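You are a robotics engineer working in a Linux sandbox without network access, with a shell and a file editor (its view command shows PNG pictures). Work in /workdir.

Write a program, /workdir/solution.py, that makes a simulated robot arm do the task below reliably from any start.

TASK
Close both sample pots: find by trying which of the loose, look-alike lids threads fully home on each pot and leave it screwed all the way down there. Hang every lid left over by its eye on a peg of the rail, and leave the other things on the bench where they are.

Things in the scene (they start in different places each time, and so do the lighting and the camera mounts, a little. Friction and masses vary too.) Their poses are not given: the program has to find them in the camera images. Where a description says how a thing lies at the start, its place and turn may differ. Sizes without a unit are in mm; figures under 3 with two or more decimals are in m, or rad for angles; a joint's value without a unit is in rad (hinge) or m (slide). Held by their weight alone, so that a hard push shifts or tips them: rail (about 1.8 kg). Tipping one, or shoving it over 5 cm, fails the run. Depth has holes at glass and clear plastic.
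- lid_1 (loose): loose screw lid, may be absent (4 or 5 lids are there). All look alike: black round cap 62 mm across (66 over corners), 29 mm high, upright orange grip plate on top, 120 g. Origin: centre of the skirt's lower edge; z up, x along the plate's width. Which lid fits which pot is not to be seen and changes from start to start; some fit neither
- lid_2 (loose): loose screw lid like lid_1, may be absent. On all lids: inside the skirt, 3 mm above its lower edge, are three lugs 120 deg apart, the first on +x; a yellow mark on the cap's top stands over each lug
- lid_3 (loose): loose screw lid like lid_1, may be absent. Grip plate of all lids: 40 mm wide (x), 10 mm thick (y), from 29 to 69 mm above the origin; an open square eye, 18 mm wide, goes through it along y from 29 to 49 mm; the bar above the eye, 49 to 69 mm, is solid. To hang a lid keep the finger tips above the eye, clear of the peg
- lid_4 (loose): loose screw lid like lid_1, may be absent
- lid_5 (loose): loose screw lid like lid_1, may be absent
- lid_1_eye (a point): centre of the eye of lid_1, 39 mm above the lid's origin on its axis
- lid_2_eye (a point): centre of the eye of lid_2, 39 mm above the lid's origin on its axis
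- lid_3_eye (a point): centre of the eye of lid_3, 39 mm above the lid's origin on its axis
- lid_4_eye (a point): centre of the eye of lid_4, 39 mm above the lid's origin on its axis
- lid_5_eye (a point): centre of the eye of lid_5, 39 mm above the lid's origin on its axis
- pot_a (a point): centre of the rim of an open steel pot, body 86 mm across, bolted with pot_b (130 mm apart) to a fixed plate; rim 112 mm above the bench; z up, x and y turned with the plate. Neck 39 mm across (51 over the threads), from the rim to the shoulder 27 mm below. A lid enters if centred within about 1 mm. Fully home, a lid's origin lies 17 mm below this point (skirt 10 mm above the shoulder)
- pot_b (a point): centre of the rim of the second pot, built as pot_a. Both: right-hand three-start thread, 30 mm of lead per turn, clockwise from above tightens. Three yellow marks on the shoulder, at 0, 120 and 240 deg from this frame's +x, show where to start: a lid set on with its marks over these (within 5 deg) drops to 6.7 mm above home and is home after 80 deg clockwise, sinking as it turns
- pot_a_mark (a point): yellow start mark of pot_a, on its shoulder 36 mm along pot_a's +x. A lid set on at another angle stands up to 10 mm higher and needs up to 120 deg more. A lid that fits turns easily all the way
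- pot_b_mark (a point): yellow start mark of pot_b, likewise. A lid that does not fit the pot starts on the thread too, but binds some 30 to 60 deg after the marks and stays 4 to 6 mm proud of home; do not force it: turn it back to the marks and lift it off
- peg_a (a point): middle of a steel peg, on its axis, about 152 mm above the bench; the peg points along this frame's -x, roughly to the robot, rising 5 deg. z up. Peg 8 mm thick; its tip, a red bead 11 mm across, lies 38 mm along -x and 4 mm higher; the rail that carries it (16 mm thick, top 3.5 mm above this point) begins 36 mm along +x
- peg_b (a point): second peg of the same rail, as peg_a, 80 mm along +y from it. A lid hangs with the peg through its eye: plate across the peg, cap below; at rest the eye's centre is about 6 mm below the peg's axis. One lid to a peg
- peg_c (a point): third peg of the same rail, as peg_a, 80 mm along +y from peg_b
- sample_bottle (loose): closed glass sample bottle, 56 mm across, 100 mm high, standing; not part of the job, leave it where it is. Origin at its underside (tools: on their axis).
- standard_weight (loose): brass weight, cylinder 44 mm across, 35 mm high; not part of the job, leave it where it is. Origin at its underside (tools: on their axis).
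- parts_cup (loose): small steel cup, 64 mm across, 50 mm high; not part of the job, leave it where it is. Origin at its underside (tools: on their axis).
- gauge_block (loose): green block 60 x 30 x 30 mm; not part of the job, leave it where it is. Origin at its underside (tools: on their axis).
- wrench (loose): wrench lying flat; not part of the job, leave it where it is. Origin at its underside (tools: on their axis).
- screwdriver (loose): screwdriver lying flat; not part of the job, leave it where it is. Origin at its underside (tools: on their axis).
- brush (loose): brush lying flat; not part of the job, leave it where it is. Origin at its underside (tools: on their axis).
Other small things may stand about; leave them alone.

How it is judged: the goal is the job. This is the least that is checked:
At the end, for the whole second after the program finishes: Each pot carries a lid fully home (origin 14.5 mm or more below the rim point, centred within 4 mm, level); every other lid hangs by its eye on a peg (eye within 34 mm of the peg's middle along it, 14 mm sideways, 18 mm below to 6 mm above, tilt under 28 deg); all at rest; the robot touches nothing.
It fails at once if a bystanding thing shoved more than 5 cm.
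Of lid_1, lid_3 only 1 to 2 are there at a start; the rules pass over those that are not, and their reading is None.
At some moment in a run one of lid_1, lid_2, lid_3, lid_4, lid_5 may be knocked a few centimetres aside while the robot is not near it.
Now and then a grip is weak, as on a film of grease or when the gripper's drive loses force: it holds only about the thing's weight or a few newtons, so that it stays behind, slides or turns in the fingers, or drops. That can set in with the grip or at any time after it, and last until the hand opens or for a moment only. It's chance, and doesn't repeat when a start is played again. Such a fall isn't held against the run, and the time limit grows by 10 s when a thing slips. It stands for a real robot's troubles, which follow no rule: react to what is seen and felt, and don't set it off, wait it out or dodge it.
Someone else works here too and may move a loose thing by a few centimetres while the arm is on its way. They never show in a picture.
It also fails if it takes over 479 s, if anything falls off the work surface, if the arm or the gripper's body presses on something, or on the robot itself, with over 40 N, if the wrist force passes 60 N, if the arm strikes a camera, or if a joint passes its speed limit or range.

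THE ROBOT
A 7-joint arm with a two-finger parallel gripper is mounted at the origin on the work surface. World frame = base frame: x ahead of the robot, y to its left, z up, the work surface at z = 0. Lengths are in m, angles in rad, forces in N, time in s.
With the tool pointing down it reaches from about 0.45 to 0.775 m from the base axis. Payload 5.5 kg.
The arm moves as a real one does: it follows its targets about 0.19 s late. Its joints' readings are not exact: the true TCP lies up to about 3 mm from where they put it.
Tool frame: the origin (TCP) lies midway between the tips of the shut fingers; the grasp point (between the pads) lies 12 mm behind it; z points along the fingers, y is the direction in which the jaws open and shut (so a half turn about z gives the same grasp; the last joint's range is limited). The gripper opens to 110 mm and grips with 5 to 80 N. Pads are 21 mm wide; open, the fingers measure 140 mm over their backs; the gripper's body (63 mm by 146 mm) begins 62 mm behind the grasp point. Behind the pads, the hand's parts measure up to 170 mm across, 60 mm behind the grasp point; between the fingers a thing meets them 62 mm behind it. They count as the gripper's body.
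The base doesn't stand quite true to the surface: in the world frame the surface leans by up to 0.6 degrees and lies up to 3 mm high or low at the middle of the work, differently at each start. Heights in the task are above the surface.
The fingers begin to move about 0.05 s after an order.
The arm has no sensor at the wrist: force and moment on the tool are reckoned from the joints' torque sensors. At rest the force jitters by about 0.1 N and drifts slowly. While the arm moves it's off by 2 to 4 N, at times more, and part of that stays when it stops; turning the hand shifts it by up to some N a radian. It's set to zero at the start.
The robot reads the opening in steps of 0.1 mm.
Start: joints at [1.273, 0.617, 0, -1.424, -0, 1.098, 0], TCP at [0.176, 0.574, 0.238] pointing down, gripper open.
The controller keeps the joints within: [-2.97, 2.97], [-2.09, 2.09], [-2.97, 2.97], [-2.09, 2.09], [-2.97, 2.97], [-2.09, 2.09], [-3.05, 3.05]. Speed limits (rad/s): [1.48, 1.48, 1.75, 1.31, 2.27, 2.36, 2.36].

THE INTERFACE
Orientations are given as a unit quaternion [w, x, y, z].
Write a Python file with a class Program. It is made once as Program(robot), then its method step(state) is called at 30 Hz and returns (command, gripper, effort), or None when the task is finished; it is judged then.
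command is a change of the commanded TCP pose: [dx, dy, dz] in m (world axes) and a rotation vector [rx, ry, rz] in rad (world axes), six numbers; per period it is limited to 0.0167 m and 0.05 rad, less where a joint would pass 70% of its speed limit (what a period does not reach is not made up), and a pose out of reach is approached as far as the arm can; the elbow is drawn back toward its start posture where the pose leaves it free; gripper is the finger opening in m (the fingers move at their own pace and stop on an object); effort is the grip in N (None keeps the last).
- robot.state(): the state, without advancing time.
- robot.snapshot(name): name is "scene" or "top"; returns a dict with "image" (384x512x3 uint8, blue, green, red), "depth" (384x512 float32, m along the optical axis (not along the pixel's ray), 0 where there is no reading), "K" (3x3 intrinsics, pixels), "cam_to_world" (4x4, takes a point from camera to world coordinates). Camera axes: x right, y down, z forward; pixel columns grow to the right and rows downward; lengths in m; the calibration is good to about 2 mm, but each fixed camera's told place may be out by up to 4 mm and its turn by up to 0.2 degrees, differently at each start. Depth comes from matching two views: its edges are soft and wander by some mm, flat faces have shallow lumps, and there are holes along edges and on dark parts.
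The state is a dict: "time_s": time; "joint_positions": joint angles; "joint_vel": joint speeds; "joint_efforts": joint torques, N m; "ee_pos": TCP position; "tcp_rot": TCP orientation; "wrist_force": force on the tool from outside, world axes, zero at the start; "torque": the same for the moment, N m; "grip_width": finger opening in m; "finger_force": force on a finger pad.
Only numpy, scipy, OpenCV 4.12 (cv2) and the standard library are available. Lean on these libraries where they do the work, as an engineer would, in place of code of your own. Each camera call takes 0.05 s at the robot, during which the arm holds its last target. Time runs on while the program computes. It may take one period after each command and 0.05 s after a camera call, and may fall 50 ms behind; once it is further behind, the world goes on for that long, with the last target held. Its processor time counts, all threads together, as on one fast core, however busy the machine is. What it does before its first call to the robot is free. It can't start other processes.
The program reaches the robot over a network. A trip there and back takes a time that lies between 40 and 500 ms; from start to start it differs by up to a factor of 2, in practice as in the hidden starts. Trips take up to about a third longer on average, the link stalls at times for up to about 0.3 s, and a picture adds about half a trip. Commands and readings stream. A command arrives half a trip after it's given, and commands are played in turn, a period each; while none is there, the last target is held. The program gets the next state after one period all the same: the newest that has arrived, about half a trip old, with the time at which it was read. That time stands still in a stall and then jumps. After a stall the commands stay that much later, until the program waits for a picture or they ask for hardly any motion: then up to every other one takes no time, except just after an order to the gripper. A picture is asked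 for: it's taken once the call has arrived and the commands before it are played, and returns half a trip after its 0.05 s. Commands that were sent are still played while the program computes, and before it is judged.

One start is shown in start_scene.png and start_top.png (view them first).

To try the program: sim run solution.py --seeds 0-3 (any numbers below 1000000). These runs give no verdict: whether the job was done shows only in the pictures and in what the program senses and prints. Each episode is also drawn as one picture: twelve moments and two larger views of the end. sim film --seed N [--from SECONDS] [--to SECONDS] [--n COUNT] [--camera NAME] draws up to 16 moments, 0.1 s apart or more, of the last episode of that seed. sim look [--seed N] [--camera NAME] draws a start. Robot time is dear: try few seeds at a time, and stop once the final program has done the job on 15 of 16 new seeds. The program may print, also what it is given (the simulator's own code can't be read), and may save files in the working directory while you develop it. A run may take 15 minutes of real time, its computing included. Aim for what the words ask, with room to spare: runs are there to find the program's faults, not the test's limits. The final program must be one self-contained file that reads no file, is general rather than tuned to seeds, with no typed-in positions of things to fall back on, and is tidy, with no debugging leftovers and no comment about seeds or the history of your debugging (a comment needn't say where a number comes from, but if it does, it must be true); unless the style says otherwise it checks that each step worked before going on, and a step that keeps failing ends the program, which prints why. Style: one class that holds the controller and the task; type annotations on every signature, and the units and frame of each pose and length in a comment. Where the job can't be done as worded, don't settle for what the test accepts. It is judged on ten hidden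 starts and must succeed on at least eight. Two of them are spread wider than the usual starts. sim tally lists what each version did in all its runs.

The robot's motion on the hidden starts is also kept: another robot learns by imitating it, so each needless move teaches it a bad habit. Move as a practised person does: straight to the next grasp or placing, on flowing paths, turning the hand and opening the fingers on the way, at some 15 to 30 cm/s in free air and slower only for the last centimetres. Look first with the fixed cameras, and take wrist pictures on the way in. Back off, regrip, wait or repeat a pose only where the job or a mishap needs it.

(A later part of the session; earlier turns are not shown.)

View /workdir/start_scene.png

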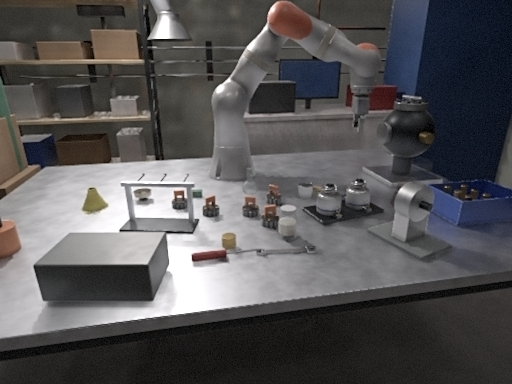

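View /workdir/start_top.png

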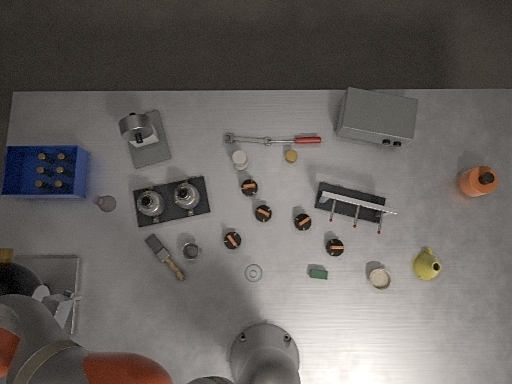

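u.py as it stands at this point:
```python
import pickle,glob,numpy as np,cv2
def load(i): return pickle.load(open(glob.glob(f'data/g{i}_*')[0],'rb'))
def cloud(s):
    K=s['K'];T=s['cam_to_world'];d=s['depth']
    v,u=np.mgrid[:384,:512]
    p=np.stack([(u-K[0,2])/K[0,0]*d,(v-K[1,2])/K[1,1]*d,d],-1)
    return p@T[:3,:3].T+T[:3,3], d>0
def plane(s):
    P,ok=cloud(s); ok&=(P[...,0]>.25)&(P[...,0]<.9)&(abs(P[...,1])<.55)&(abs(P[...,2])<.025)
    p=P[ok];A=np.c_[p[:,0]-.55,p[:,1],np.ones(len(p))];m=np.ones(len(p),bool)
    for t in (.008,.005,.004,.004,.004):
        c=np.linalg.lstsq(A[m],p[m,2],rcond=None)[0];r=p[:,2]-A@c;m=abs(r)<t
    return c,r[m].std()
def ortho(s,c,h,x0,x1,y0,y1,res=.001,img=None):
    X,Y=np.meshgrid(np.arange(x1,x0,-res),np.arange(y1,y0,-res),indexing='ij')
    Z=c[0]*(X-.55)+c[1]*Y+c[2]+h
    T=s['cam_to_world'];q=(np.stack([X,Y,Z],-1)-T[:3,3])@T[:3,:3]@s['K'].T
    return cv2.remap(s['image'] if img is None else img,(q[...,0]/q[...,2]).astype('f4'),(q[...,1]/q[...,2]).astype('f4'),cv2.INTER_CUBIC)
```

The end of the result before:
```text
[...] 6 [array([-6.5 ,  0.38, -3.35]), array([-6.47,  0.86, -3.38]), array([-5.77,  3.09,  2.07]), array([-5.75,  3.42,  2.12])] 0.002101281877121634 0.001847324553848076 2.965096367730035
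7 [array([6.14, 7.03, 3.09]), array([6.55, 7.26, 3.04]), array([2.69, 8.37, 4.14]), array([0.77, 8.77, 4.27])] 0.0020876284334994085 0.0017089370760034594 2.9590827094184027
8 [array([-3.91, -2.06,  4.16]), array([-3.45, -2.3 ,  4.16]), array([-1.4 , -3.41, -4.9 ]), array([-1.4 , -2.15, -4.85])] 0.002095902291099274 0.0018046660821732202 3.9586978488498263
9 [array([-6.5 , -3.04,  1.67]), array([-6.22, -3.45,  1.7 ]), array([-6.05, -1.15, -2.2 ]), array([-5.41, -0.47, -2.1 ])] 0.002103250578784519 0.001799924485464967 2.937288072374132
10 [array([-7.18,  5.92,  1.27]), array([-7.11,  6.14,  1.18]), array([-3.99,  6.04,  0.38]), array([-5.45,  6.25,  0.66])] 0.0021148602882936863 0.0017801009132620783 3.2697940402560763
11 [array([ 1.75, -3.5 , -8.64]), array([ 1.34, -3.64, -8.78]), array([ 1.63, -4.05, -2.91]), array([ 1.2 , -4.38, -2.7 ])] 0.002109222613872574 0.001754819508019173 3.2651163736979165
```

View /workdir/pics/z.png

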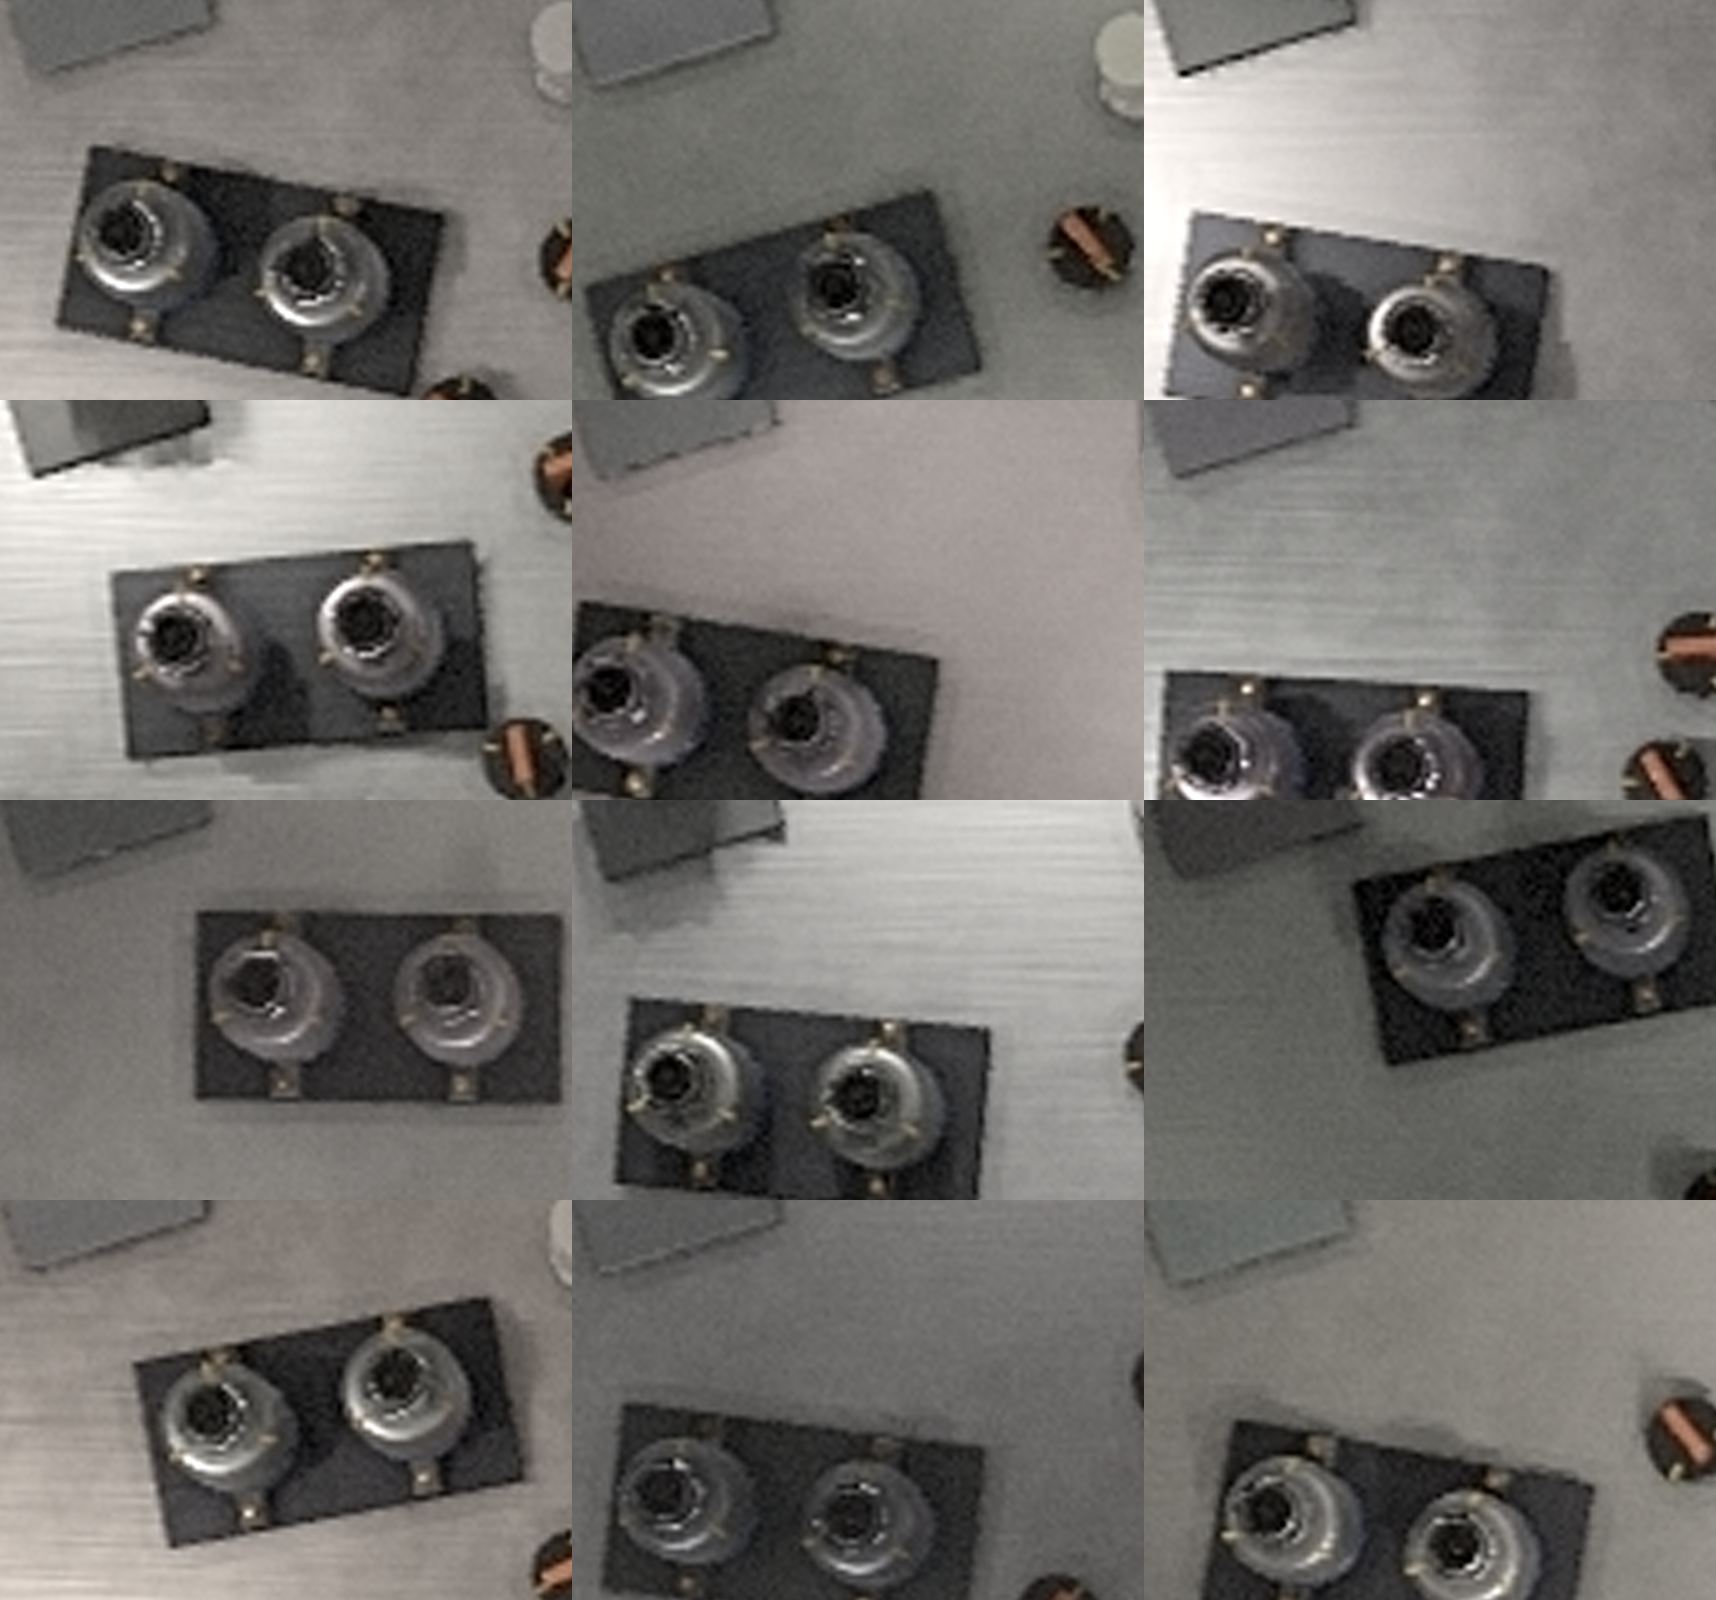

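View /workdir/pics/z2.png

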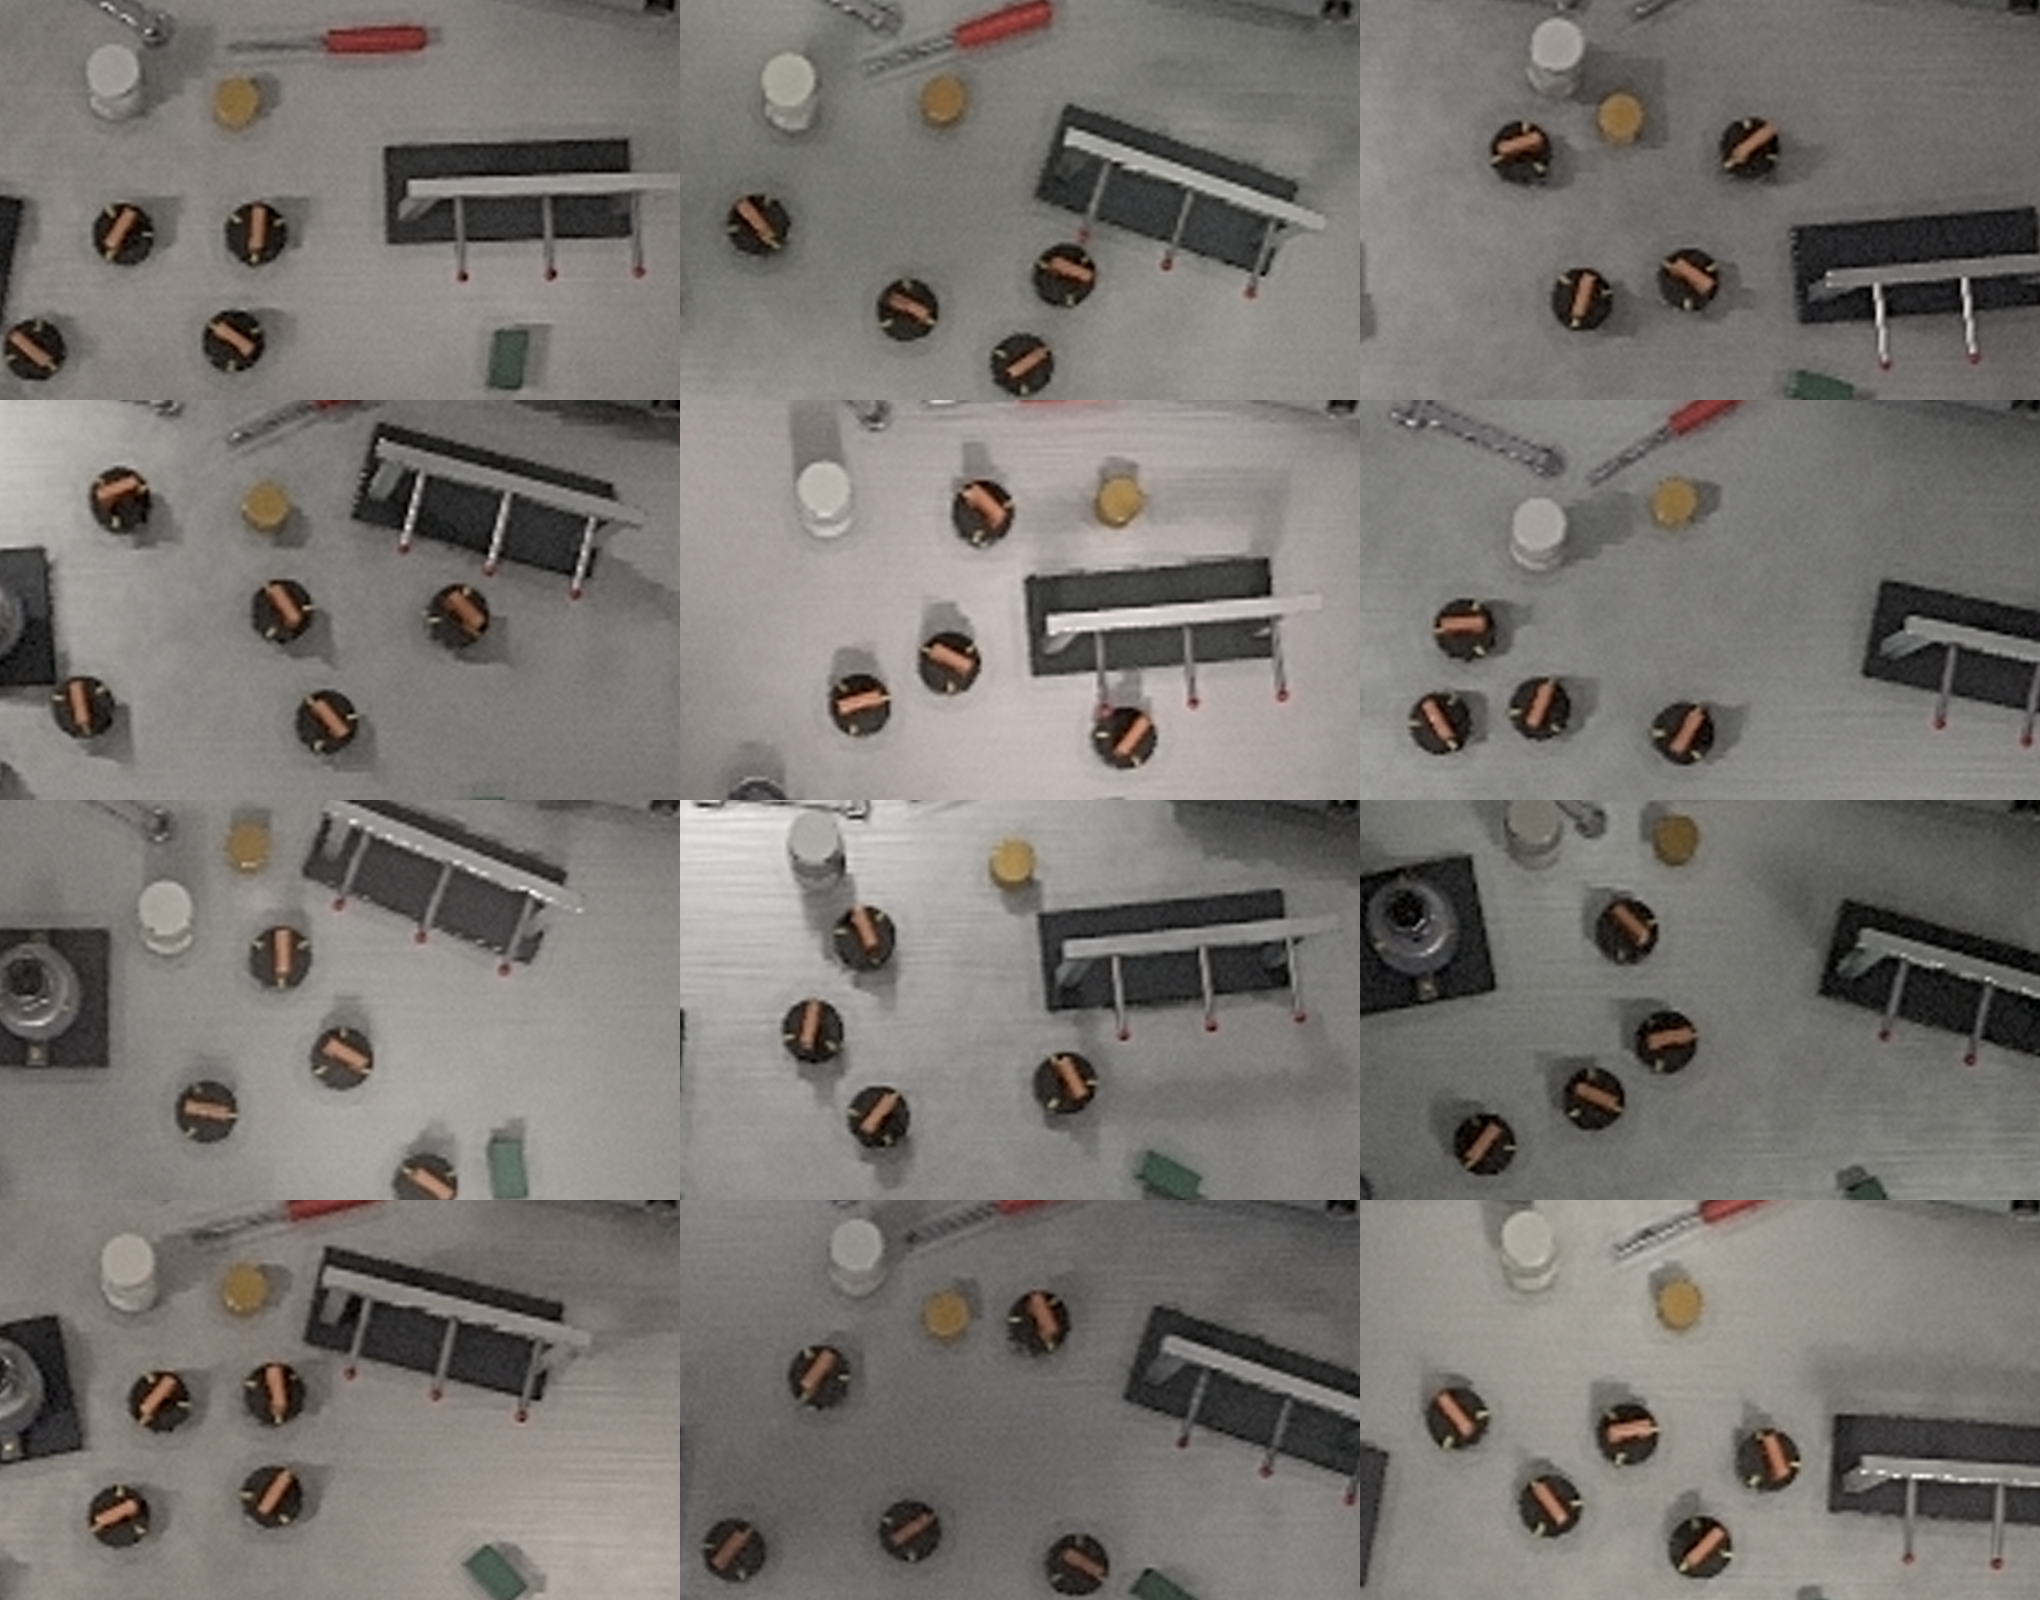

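```bash
cd /workdir; cat > per.py <<'E'
import numpy as np, cv2
from scipy import ndimage
from scipy.optimize import least_squares
def project(s,p):
    T=s['cam_to_world'];q=(p-T[:3,3])@T[:3,:3]@s['K'].T
    return q[...,:2]/q[...,2:]
def bench(tab,xy): return tab[0]*(xy[...,0]-.55)+tab[1]*xy[...,1]+tab[2]
def place(tab,pose,pts):
    c,s=np.cos(pose[2]),np.sin(pose[2]);pts=np.asarray(pts,float)
    xy=np.stack([pose[0]+c*pts[...,0]-s*pts[...,1],pose[1]+s*pts[...,0]+c*pts[...,1]],-1)
    z=bench(tab,xy)+pts[...,2]
    return np.concatenate([xy-pts[...,2:]*tab[:2],z[...,None]],-1)
def unproject(s,tab,uv,h):
    T=s['cam_to_world'];uv=np.asarray(uv,float)
    d=np.concatenate([uv,np.ones(uv.shape[:-1]+(1,))],-1)@np.linalg.inv(s['K']).T@T[:3,:3].T
    o=T[:3,3];t=(bench(tab,o)+h-o[2])/(d[...,2]-d[...,:2]@tab[:2])
    return o[:2]+t[...,None]*d[...,:2]+h*tab[:2]
def box(x0,x1,y0,y1,z0,z1): return np.array([[x,y,z] for x in(x0,x1) for y in(y0,y1) for z in (z0,z1)])
def ring(r,z,n=20): a=np.arange(n)*2*np.pi/n; return np.c_[r*np.cos(a),r*np.sin(a),np.full(n,z)]
def rot(pts,a): c,s=np.cos(a),np.sin(a); return pts@np.array([[c,s,0],[-s,c,0],[0,0,1]])
SS=4
def cover(uv,grid):
    h=uv[cv2.convexHull(uv.astype('f4'),returnPoints=False)[:,0]]
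    e=np.roll(h,-1,0)-h;n=np.c_[e[:,1],-e[:,0]]/(np.linalg.norm(e,axis=1)[:,None]+1e-9)
    d=(grid@n.T-(h*n).sum(1)).max(-1)
    return np.clip(.5-d*2,0,1)
CAP=np.vstack([ring(.0315,0),ring(.0315,.029)])
MARKS=[rot(box(.021,.031,-.002,.002,.029,.0295),k*2*np.pi/3) for k in range(3)]
PL=box(-.02,.02,-.005,.005,.029,.069);TOP=box(-.02,.02,-.005,.005,.0689,.069)
def fit_lid(s,tab,pose,dbg=False):
    c=np.round(project(s,place(tab,pose,[0,0,.03]))).astype(int);R=14
    im=s['image'][c[1]-R:c[1]+R+1,c[0]-R:c[0]+R+1].astype(float)
    g=(np.arange(2*(2*R+1))-.5)/2-R
    grid=np.stack(np.meshgrid(g+c[0],g+c[1]),-1)
    yy,xx=np.mgrid[-R:R+1,-R:R+1];m=np.hypot(xx,yy)<12.5
    def res(p,full=False):
        L=[np.ones(grid.shape[:2])]
        for part in ([CAP],MARKS,[PL],[TOP]):
            a=sum(cover(project(s,place(tab,p,q)),grid) for q in part)
            L=[l*(1-a) for l in L]+[a]
        L=np.stack([cv2.resize(cv2.GaussianBlur(l,(0,0),.7),(2*R+1,2*R+1),interpolation=cv2.INTER_AREA) for l in L],-1)
        b=L[...,0]
        A=np.concatenate([L,np.stack([b*xx,b*yy,b*(xx*xx-yy*yy)/R,b*xx*yy/R],-1)/R],-1)
        co=np.linalg.lstsq(A[m],im[m],rcond=None)[0]
        if full: return A@co,co
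        return (A[m]@co-im[m]).ravel()
    out=[]
    for f in (0,np.pi):
        r=least_squares(res,np.array(pose)+[0,0,f],x_scale=[.001,.001,.05],diff_step=None,max_nfev=8,xtol=1e-4,ftol=1e-3)
        out.append(r)
    out.sort(key=lambda r:r.cost)
    if dbg: return out[0].x,out[0].cost,out[1].cost,im,*res(out[0].x,True)
    return out[0].x
def orange(img):
    f=img.astype('f4');b,g,r=f[...,0],f[...,1],f[...,2]
    return (r-g>.17*r)&(r-g<.5*r)&(r-b>.28*r)&(g>b)&(r>45)
def find_lids(s,tab):
    img=s['image'];gray=img.mean(2)
    lab,n=ndimage.label(orange(img),np.ones((3,3)));out=[]
    for k,sl in enumerate(ndimage.find_objects(lab)):
        v,u=np.nonzero(lab[sl]==k+1)
        if not 12<len(u)<130: continue
        xy=unproject(s,tab,np.c_[u+sl[1].start,v+sl[0].start],.062);c=xy.mean(0)
        if not .35<np.hypot(*c)<.85 or c[0]<.2: continue
        w,V=np.linalg.eigh(np.cov(xy.T));pose=np.r_[c,np.arctan2(V[1,1],V[0,1])]
        def samp(r):
            uv=project(s,place(tab,pose,ring(r,.029,24)));return ndimage.map_coordinates(gray,uv.T[::-1],order=1)
        ratio=np.median(samp(.024))/np.median(samp(.044))
        if ratio<.65: out.append(pose)
    return out
def cloud(s):
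    K=s['K'];T=s['cam_to_world'];d=s['depth']
    v,u=np.mgrid[:384,:512]
    p=np.stack([(u-K[0,2])/K[0,0]*d,(v-K[1,2])/K[1,1]*d,d],-1)
    return p@T[:3,:3].T+T[:3,3], d>0
def plane(s):
    P,ok=cloud(s); ok&=(P[...,0]>.25)&(P[...,0]<.9)&(abs(P[...,1])<.55)&(abs(P[...,2])<.025)
    p=P[ok][::3];A=np.c_[p[:,0]-.55,p[:,1],np.ones(len(p))];m=np.ones(len(p),bool)
    for t in (.008,.005,.004,.004,.004):
        c=np.linalg.lstsq(A[m],p[m,2],rcond=None)[0];r=p[:,2]-A@c;m=abs(r)<t
    return c
def find_pots(s,tab,raw,dbg=False):
    P,ok=cloud(s);h=P[...,2]-bench(raw,P)
    m=ok&(h>.065)&(h<.125)&(P[...,0]>.2)&(np.hypot(P[...,0],P[...,1])<.85)
    lab,n=ndimage.label(ndimage.binary_opening(ndimage.binary_fill_holes(ndimage.binary_closing(m)),iterations=3));C=[]
    for k in range(1,n+1):
        v,u=np.nonzero(lab==k)
        if 300<len(u)<900: C.append(unproject(s,tab,[u.mean(),v.mean()],.085))
    a,b=min(((a,b) for i,a in enumerate(C) for b in C[:i]),key=lambda ab:abs(np.linalg.norm(ab[0]-ab[1])-.13))
    if a[1]>b[1]: a,b=b,a
    d=b-a;pose=np.r_[(a+b)/2,np.arctan2(-d[0],d[1])];p0=pose.copy()
    gray=s['image'].astype('f4').mean(2);size=np.array([.065,.125]);cam=s['cam_to_world'][:3,3]
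    for span in (.012,.007,.007):
        rows=[];off=np.linspace(-span,span,57)
        for ax in (0,1):
            for sg in (-1,1):
                n=np.zeros(3);n[ax]=sg;t=np.zeros(3);t[1-ax]=1
                along=np.arange(-size[1-ax]+.008,size[1-ax]-.007,.004)
                mid=place(tab,pose,n*size[ax]);z=0. if (cam-mid)@rot(n,pose[2])>0 else .010
                pts=n*size[ax]+along[:,None,None]*t+off[None,:,None]*n+[0,0,z]
                uv=project(s,place(tab,pose,pts));pr=ndimage.map_coordinates(gray,[uv[...,1],uv[...,0]],order=1)
                g=ndimage.gaussian_filter1d(np.log(pr+20),.0015/(off[1]-off[0]),axis=1,order=1,mode='nearest')
                g=np.clip(g-.4*g.max(1,keepdims=True),0,None)
                e=(g*off).sum(1)/(g.sum(1)+1e-9)
                for al,ee in zip(along,e):
                    dr=(-al if ax==0 else al)*sg
                    rows.append([n[0],n[1],dr,ax==0,ax==1,ee])
        rows=np.array(rows,float)
        r=least_squares(lambda x:rows[:,:5]@x-rows[:,5],np.zeros(5),loss='cauchy',f_scale=.0006,x_scale=.001,gtol=1e-14)
        pose=pose+np.r_[rot(np.r_[r.x[:2],0],pose[2])[:2],r.x[2]];size=size+r.x[3:]
    if dbg: return pose,size,p0,np.median(abs(r.fun))
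    return pose
def find_rail(s,tab,dbg=False):
    f=s['image'].astype('f4');red=f[...,2]-np.maximum(f[...,1],f[...,0])
    red=cv2.GaussianBlur(red,(0,0),.8);red=red-cv2.morphologyEx(red,cv2.MORPH_OPEN,np.ones((7,7)))
    v,u=np.nonzero((red==ndimage.maximum_filter(red,5))&(red>8));C=[];S=[]
    for vv,uu in zip(v,u):
        if not(3<vv<380 and 3<uu<508): continue
        w=np.clip(red[vv-2:vv+3,uu-2:uu+3]-.3*red[vv,uu],0,None);cm=ndimage.center_of_mass(w)
        xy=unproject(s,tab,[uu-2+cm[1],vv-2+cm[0]],.156)
        if xy[0]>.2 and np.hypot(*xy)<.85: C.append(xy);S.append(red[vv,uu])
    C=np.array(C);best=None
    for i in range(len(C)):
        for j in range(len(C)):
            d=C[j]-C[i]
            if d[1]>0 and abs(np.linalg.norm(d)-.16)<.005:
                e=np.linalg.norm(C-(C[i]+C[j])/2,axis=1);k=e.argmin()
                sc=e[k]+abs(np.linalg.norm(d)-.16)
                if best is None or sc<best[0]: best=(sc,np.r_[C[[i,j,k]].mean(0),np.arctan2(-d[0],d[1])],np.linalg.norm(d),np.array(S)[[i,k,j]],len(C))
    return best if dbg else best[1]
E
cat > t1.py <<'E'
from u import load,ortho
from per import *
import time
np.set_printoptions(precision=1,suppress=True,linewidth=150)
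rows=[];PO=[]
for i in range(12):
    d=load(i);raw=plane(d['top'][0]);tab=(raw+plane(d['scene'][0]))/2*[1,1,.2]
    print('seed',i,raw*1e3);row=[]
    for p in find_lids(d['top'][0],tab):
        t=time.time();r=fit_lid(d['top'][0],tab,p,True);t=time.time()-t
        r2=fit_lid(d['top'][1],tab,p)
        print('  lid',r[0]*[1e3,1e3,57.3],(r[0]-p)*[1e3,1e3,57.3],(r2-r[0])*[1e3,1e3,57.3],int(r[1]),round(r[2]/r[1],2),r[5][2],round(t,2))
        row.append(np.hstack([r[3],r[4]]))
    rows.append(np.hstack(row+[0*row[0]]*(5-len(row))))
    for k in (0,1):
        r=find_pots(d['top'][k],tab,raw,True);print('  pots',r[0]*[1e3,1e3,57.3],r[1]*2e3,(r[2]-r[0])*[1e3,1e3,57.3],round(r[3]*1e3,2))
    for sg in (-1,1):
        c=place(tab,r[0],[0,sg*.065,.112]);o=ortho(d['top'][0],tab,.112,c[0]-.04,c[0]+.03999,c[1]-.04,c[1]+.03999,.0004)[:200,:200].copy();cv2.circle(o,(100,100),49,(0,255,0));PO.append(o)
    for k in (0,1):
        r=find_rail(d['top'][k],tab,True);print('  rail',r[1]*[1e3,1e3,57.3],round(r[0]*1e3,1),round(r[2]*1e3,1),r[3],r[4])
cv2.imwrite('pics/z.png',cv2.resize(np.vstack(rows).clip(0,255).astype('u1'),None,fx=5,fy=5,interpolation=cv2.INTER_NEAREST))
cv2.imwrite('pics/z2.png',np.vstack([np.hstack(PO[k:k+6]) for k in range(0,24,6)]))
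E
python3 t1.py
```

View /workdir/pics/z.png

View /workdir/pics/z2.png

```text
seed 0 [-0.2  6.6 11.5]
  lid [549.2 -56.1 175.6] [ 1.2 -0.9  0.8] [0.1 0.1 0.2] 113602 1.76 [139.1 155.6 161.1] 0.15
  lid [548.3  78.3 148.5] [ 0.5 -1.  -6.4] [-0.  0.  0.] 115251 1.82 [140.8 160.1 168.6] 0.18
  lid [440.2 -33.4  55. ] [-0.2 -2.  -0. ] [ 0. -0. -0.] 93155 1.87 [125.7 143.9 151.6] 0.19
  lid [430.9 168.5 229. ] [ -1.   -0.7 178.8] [ 0.   0.  -0.2] 176066 1.4 [123.9 140.1 145.5] 0.14
  pots [541.2 318.2 -11.2] [139.3 250. ] [-2.4  5.8 -0.1] 0.51
  pots [541.7 320.6 -11.2] [139.3 254.9] [-3.8  3.8 -0.8] 0.59
  rail [ 491.6 -317.5    1.8] 0.5 160.1 [14.6 13.4 14. ] 11
  rail [ 491.7 -317.5    1.9] 0.4 160.3 [14.5 13.9 13.9] 12
seed 1 [-10.1   2.6   2.1]
  lid [ 556.1  122.8 -140.3] [-0.5  0.8 -3.3] [-0.  0.  0.] 92500 1.56 [117.  133.7 135.7] 0.16
  lid [ 506.  -185.9   67.7] [ 1.1 -0.7 -3.4] [-0.1 -0.1  0. ] 86096 1.62 [114.4 133.1 139.8] 0.14
  lid [470.8 -27.5 243. ] [  1.   -0.1 180.5] [-0.  0. -0.] 77420 2.08 [136.9 157.  163.6] 0.13
  lid [ 415.9 -143.   303.2] [  1.7  -1.3 177.7] [ 0.  -0.   0.1] 71544 1.8 [134.5 152.  154.6] 0.14
  pots [499.2 353.2  15.6] [139.7 270.3] [-2.8 -3.7 -0.6] 0.48
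  pots [501.8 343.9  15.6] [139.8 251.1] [-5.6  4.3 -1.6] 0.7
  rail [ 498.2 -258.   -19.1] 0.8 159.9 [18.5 16.9 16.3] 18
  rail [ 498.2 -258.   -19.1] 0.7 160.1 [18.3 16.6 16.3] 15
seed 2 [2.8 7.3 9.2]
  lid [ 634.8 -191.   127.8] [ 3.6 -4.1 -2.4] [ 0.1 -0.1  0.3] 142678 1.53 [134.9 151.2 159.8] 0.24
  lid [631.3  40.  108.3] [ 0.8 -0.2 -1.3] [ 0.   0.  -0.3] 104739 1.86 [151.4 171.  183.3] 0.15
  lid [ 502.5 -129.8   56.3] [ 0.6 -0.8  0.2] [-0.   0.   0.2] 108313 1.81 [141.3 160.  173.4] 0.11
  lid [482.8 -21.7 163.5] [ 0.9 -0.3  0.1] [-0.  -0.1  0. ] 86392 2.05 [141.  155.7 162.5] 0.14
  pots [496.  342.3  -9. ] [139.7 247.8] [-2.2  5.5  0. ] 0.6
  pots [496.  342.1  -8.9] [139.7 248.1] [-0.6  5.3  0.4] 0.59
  rail [ 415.6 -373.3    4.9] 0.7 160.4 [14.  15.4 12.6] 12
  rail [ 415.7 -373.3    4.9] 0.4 160.2 [14.  15.5 13.1] 13
seed 3 [10.7  0.9 -3.9]
  lid [682.1  80.2 291.2] [  0.5  -3.7 171.8] [-0.  -0.  -0.1] 138210 1.64 [150.4 171.1 188.4] 0.17
  lid [570.6 -81.7  33.7] [  2.4  -0.9 182.4] [0. 0. 0.] 91993 1.98 [155.  172.1 183.3] 0.17
  lid [ 565.3 -258.3 -137.7] [ 1.2 -1.7  3.6] [ 0.   0.4 -0.8] 139058 1.43 [125.1 144.3 160. ] 0.22
  lid [ 474.1  117.9 -169. ] [-0.2 -2.   2.9] [-0.   0.  -0.2] 179271 1.42 [142.  157.7 164.2] 0.16
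  lid [ 459.2 -126.5   40.1] [  0.3   0.3 176.8] [ 0.1  0.1 -0.2] 83959 2.24 [150.8 169.2 180.5] 0.11
  pots [556.6 285.2   5.2] [138.6 268. ] [-3.2 -1.8 -0.3] 0.47
  pots [556.6 285.3   5.2] [138.6 268. ] [-3.6 -1.9 -1.1] 0.51
  rail [ 585.9 -259.7  -14.8] 0.7 159.9 [17.4 15.7 13.8] 13
  rail [ 585.9 -259.7  -14.8] 0.6 160.1 [16.4 16.1 14.3] 13
seed 4 [-5.8  0.  -3.7]
  lid [ 668.5 -102.8   45.9] [ 7.3  1.2 -0.5] [-0. -0.  0.] 230877 1.33 [167.3 188.3 205.7] 0.22
  lid [517.8 -69.   62.7] [ 4.7  0.7 -4.1] [-0.  0. -0.] 144087 1.7 [164.1 184.2 198.2] 0.16
  lid [475.2  20.4 284.9] [  3.    1.3 179.5] [-0.  -0.   0.1] 144168 1.77 [166.  185.9 199. ] 0.16
  lid [ 442.4 -245.7  322.7] [  5.4  -1.2 183.5] [ 0.  -0.   0.1] 245015 1.36 [178.6 198.  206.4] 0.13
  pots [501.3 370.8  -9.3] [139.2 249.5] [-1.5  4.2  1.5] 0.5
  pots [501.4 371.7  -9.3] [139.2 251.3] [-1.1  2.7  0.4] 0.48
  rail [ 462.9 -282.6    4.5] 0.5 159.8 [19.2 17.4 22.2] 11
  rail [ 462.8 -282.6    4.5] 0.6 159.8 [18.4 16.5 22.6] 14
seed 5 [-0.4  9.4 -5.9]
  lid [550.6  95.1  94.1] [1.9 1.4 5.9] [ 0.   0.1 -0.4] 124328 1.81 [159.7 177.4 189.4] 0.22
  lid [471.9  20.6 337.8] [  0.5  -2.7 182.8] [-0.1 -0.  -0. ] 102667 1.74 [143.  159.  165.1] 0.13
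  lid [ 457.2  120.5 -149.7] [ 2.2 -2.2 -3.3] [0.  0.  0.1] 131535 1.79 [156.1 172.1 178.3] 0.14
  lid [ 447.  -123.4  329.9] [  0.8  -0.9 179.8] [ 0.1 -0.1  0.1] 115313 1.85 [162.7 181.3 188.3] 0.14
  pots [464.3 361.2  -3.5] [138.6 267.4] [-2.4 -3.1  0.1] 0.49
  pots [463.7 352.1  -3.5] [138.6 249. ] [-0.8  5.2  0. ] 0.63
  rail [ 430.5 -416.4  -11.6] 1.0 159.5 [16.5 18.6 18.2] 13
  rail [ 430.2 -416.4  -11.6] 1.1 159.6 [16.6 18.3 18.6] 16
seed 6 [-6.2  0.4 -3.4]
  lid [ 622.8  -80.3 -179.6] [ 1.8  0.1 -1.7] [0.  0.  0.1] 75081 1.87 [154.5 170.5 177.4] 0.14
  lid [ 522.5 -142.2  239.9] [ -0.1  -0.8 178.2] [ 0.1 -0.1  0.1] 100027 1.67 [155.6 172.  182.7] 0.12
  lid [468.4  -6.1 261.8] [  0.2  -0.4 178.5] [-0.  -0.  -0.1] 49809 2.22 [138.8 152.7 161.6] 0.12
  lid [ 395.6 -226.4   55.2] [-0.2  0.4 -2.7] [-0.   0.  -0.2] 89271 1.63 [147.6 164.4 171.8] 0.13
  pots [586.1 228.2  -0.7] [138.5 268.8] [-4.8 -2.1  0. ] 0.38
  pots [586.1 228.2  -0.7] [138.6 268.7] [-4.  -2.6  0.1] 0.37
  rail [ 616.  -199.6  -21.6] 0.6 159.9 [15.1 15.8 15.5] 10
  rail [ 616.  -199.6  -21.5] 0.7 159.9 [15.3 16.1 15.3] 9
seed 7 [6.  6.9 3.1]
  lid [ 817.2 -179.    96.6] [  6.1  -1.9 -13.8] [-0.6  0.8 -0.4] 675423 1.03 [ 70.5  72.3 126.7] 0.28
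  lid [ 645.    15.9 -158.9] [3.8 2.9 3.9] [-0.1 -0.   0.1] 165771 1.24 [125.2 139.1 143.9] 0.19
  lid [551.   68.3 348.7] [ -0.1  -1.3 184.8] [-0.  0. -0.] 130939 1.42 [144.7 161.6 166.5] 0.17
  lid [ 498.6 -186.2   28.6] [  1.3   0.  176.7] [-0.   0.  -0.1] 102874 1.93 [147.8 168.2 178.1] 0.13
  lid [464.1   2.  321.2] [ -1.1  -1.  180.8] [0. 0. 0.] 108624 1.57 [131.  147.  152.7] 0.14
  pots [516.8 339.6  -4.9] [138.7 268.3] [-3.9 -2.6  0.6] 0.5
  pots [516.9 339.7  -4.9] [138.6 268.4] [-4.2 -3.6  0.2] 0.45
  rail [ 534.1 -299.2    5.7] 0.7 159.8 [16.7 19.7 16.7] 14
  rail [ 534.1 -299.2    5.8] 0.6 160.0 [16.3 19.6 17.1] 15
seed 8 [-3.8 -2.   4.3]
  lid [651.8 -67.4  46.4] [  1.    1.5 184.6] [-0.   0.   0.1] 123880 1.2 [ 87.2 101.6 108.3] 0.19
  lid [ 539.8 -106.9  281.4] [  1.    0.5 180.6] [-0.1  0.  -0.4] 91058 1.45 [102.2 116.6 122.2] 0.13
  lid [482.4 -33.9 246.6] [  0.9   1.5 179.2] [-0.1  0.1 -0.2] 57349 2.16 [115.8 133.2 139.5] 0.13
  lid [436.4  76.1 142.4] [0.9 0.5 0.2] [0.  0.1 0.1] 60869 1.91 [100.  114.6 118.6] 0.2
  pots [638.6 209.8  10.9] [138.5 268.2] [-4.4 -1.3 -1.3] 0.5
  pots [638.5 210.   11. ] [138.7 268.7] [-3.3 -0.7 -1. ] 0.43
  rail [ 506.3 -370.3  -15.6] 0.8 160.4 [13.  13.3 11.9] 13
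  rail [ 506.3 -370.4  -15.7] 0.4 160.3 [12.5 13.2 12. ] 13
seed 9 [-6.2 -3.2  1.7]
  lid [ 587.6  -74.6 -170.9] [ 3.  -1.7  8.1] [ 0.1 -0.  -0.1] 119016 1.54 [129.  145.7 156.4] 0.18
  lid [579.8  41.1 141.2] [ 0.7 -1.  -2.2] [ 0.1 -0.  -0. ] 166515 1.62 [158.5 178.5 191.5] 0.13
  lid [484.4 -72.5 327.3] [  2.3  -4.6 177.8] [-0.  -0.  -0.1] 96109 1.87 [158.6 178.2 188. ] 0.2
  lid [464.2  81.7 116.6] [ 0.   0.8 -3. ] [0.  0.1 0.2] 91389 2.1 [154.3 175.5 189.1] 0.12
  pots [577.9 264.4  10.7] [138.8 268.3] [-3.4 -2.5 -0.6] 0.4
  pots [577.8 264.6  10.8] [138.8 267.9] [-4.4 -3.5 -1.2] 0.41
  rail [ 562.1 -211.7  -14.1] 0.6 160.3 [13.2 12.8 12.8] 14
  rail [ 562.2 -211.9  -14. ] 0.6 160.5 [13.9 13.5 12.4] 13
seed 10 [-7.   6.   1.2]
  lid [ 658.8 -159.2 -155.1] [ 1.3 -0.7  4.5] [-0.  -0.   0.1] 88088 1.61 [118.4 135.9 143.5] 0.21
  lid [604.7  61.3 145.5] [ 0.2  0.8 -4. ] [0.  0.1 0.1] 57429 2.07 [133.7 149.5 153.6] 0.19
  lid [449.3 -29.8 304.1] [ -0.2   1.3 183.2] [-0.1  0.1 -0.4] 30733 2.03 [103.8 114.  117. ] 0.17
  lid [429.9 147.5 320.2] [  0.7   1.4 178. ] [ 0.1 -0.   0.1] 31142 2.09 [101.9 112.6 116.2] 0.19
  lid [ 415.4 -198.2  239.1] [ -0.8  -0.6 175. ] [-0.   0.  -0.3] 40915 1.73 [103.8 115.2 118.9] 0.15
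  pots [504.1 345.3  -7.2] [139.5 270.4] [-2.5 -2.4  0.3] 0.51
  pots [504.2 345.4  -7.2] [139.4 270.1] [-2.2 -1.7 -0.5] 0.53
  rail [ 496.1 -348.1  -18.8] 0.7 159.7 [16.1 12.8  9.6] 13
  rail [ 495.8 -347.9  -18.7] 2.3 158.5 [16.3 12.7  9.9] 13
seed 11 [ 1.9 -3.6 -8.7]
  lid [561.8 103.   38.7] [  3.5   2.6 178.5] [-0.   0.   0.1] 120040 1.79 [181.9 205.3 207. ] 0.22
  lid [545.3 -67.3 280.6] [  5.6  -1.7 177.8] [ 0.  -0.   0.1] 184743 1.6 [171.5 194.6 204.4] 0.25
  lid [ 519.3 -208.    21.6] [  2.3   0.7 188.7] [-0. -0.  0.] 133391 1.72 [163.2 188.2 198.4] 0.18
  lid [474.3   9.9  35.9] [  1.    0.6 179.6] [-0.  0.  0.] 102519 2.17 [176.5 198.2 202. ] 0.14
  lid [ 432.3 -140.7  135.8] [3.3 1.6 1. ] [ 0.  0. -0.] 136055 1.91 [165.1 188.5 191.8] 0.17
  pots [484.5 309.1 -10.4] [140.2 249.8] [-0.5  5.4 -1.1] 0.57
  pots [484.8 310.2 -10.4] [140.2 251.7] [-0.7  3.9 -0.3] 0.58
  rail [ 408.6 -392.8   -3.7] 0.5 160.0 [15.6 17.3 14.1] 13
  rail [ 408.6 -392.7   -3.7] 0.6 160.2 [15.7 17.7 14.6] 15
```

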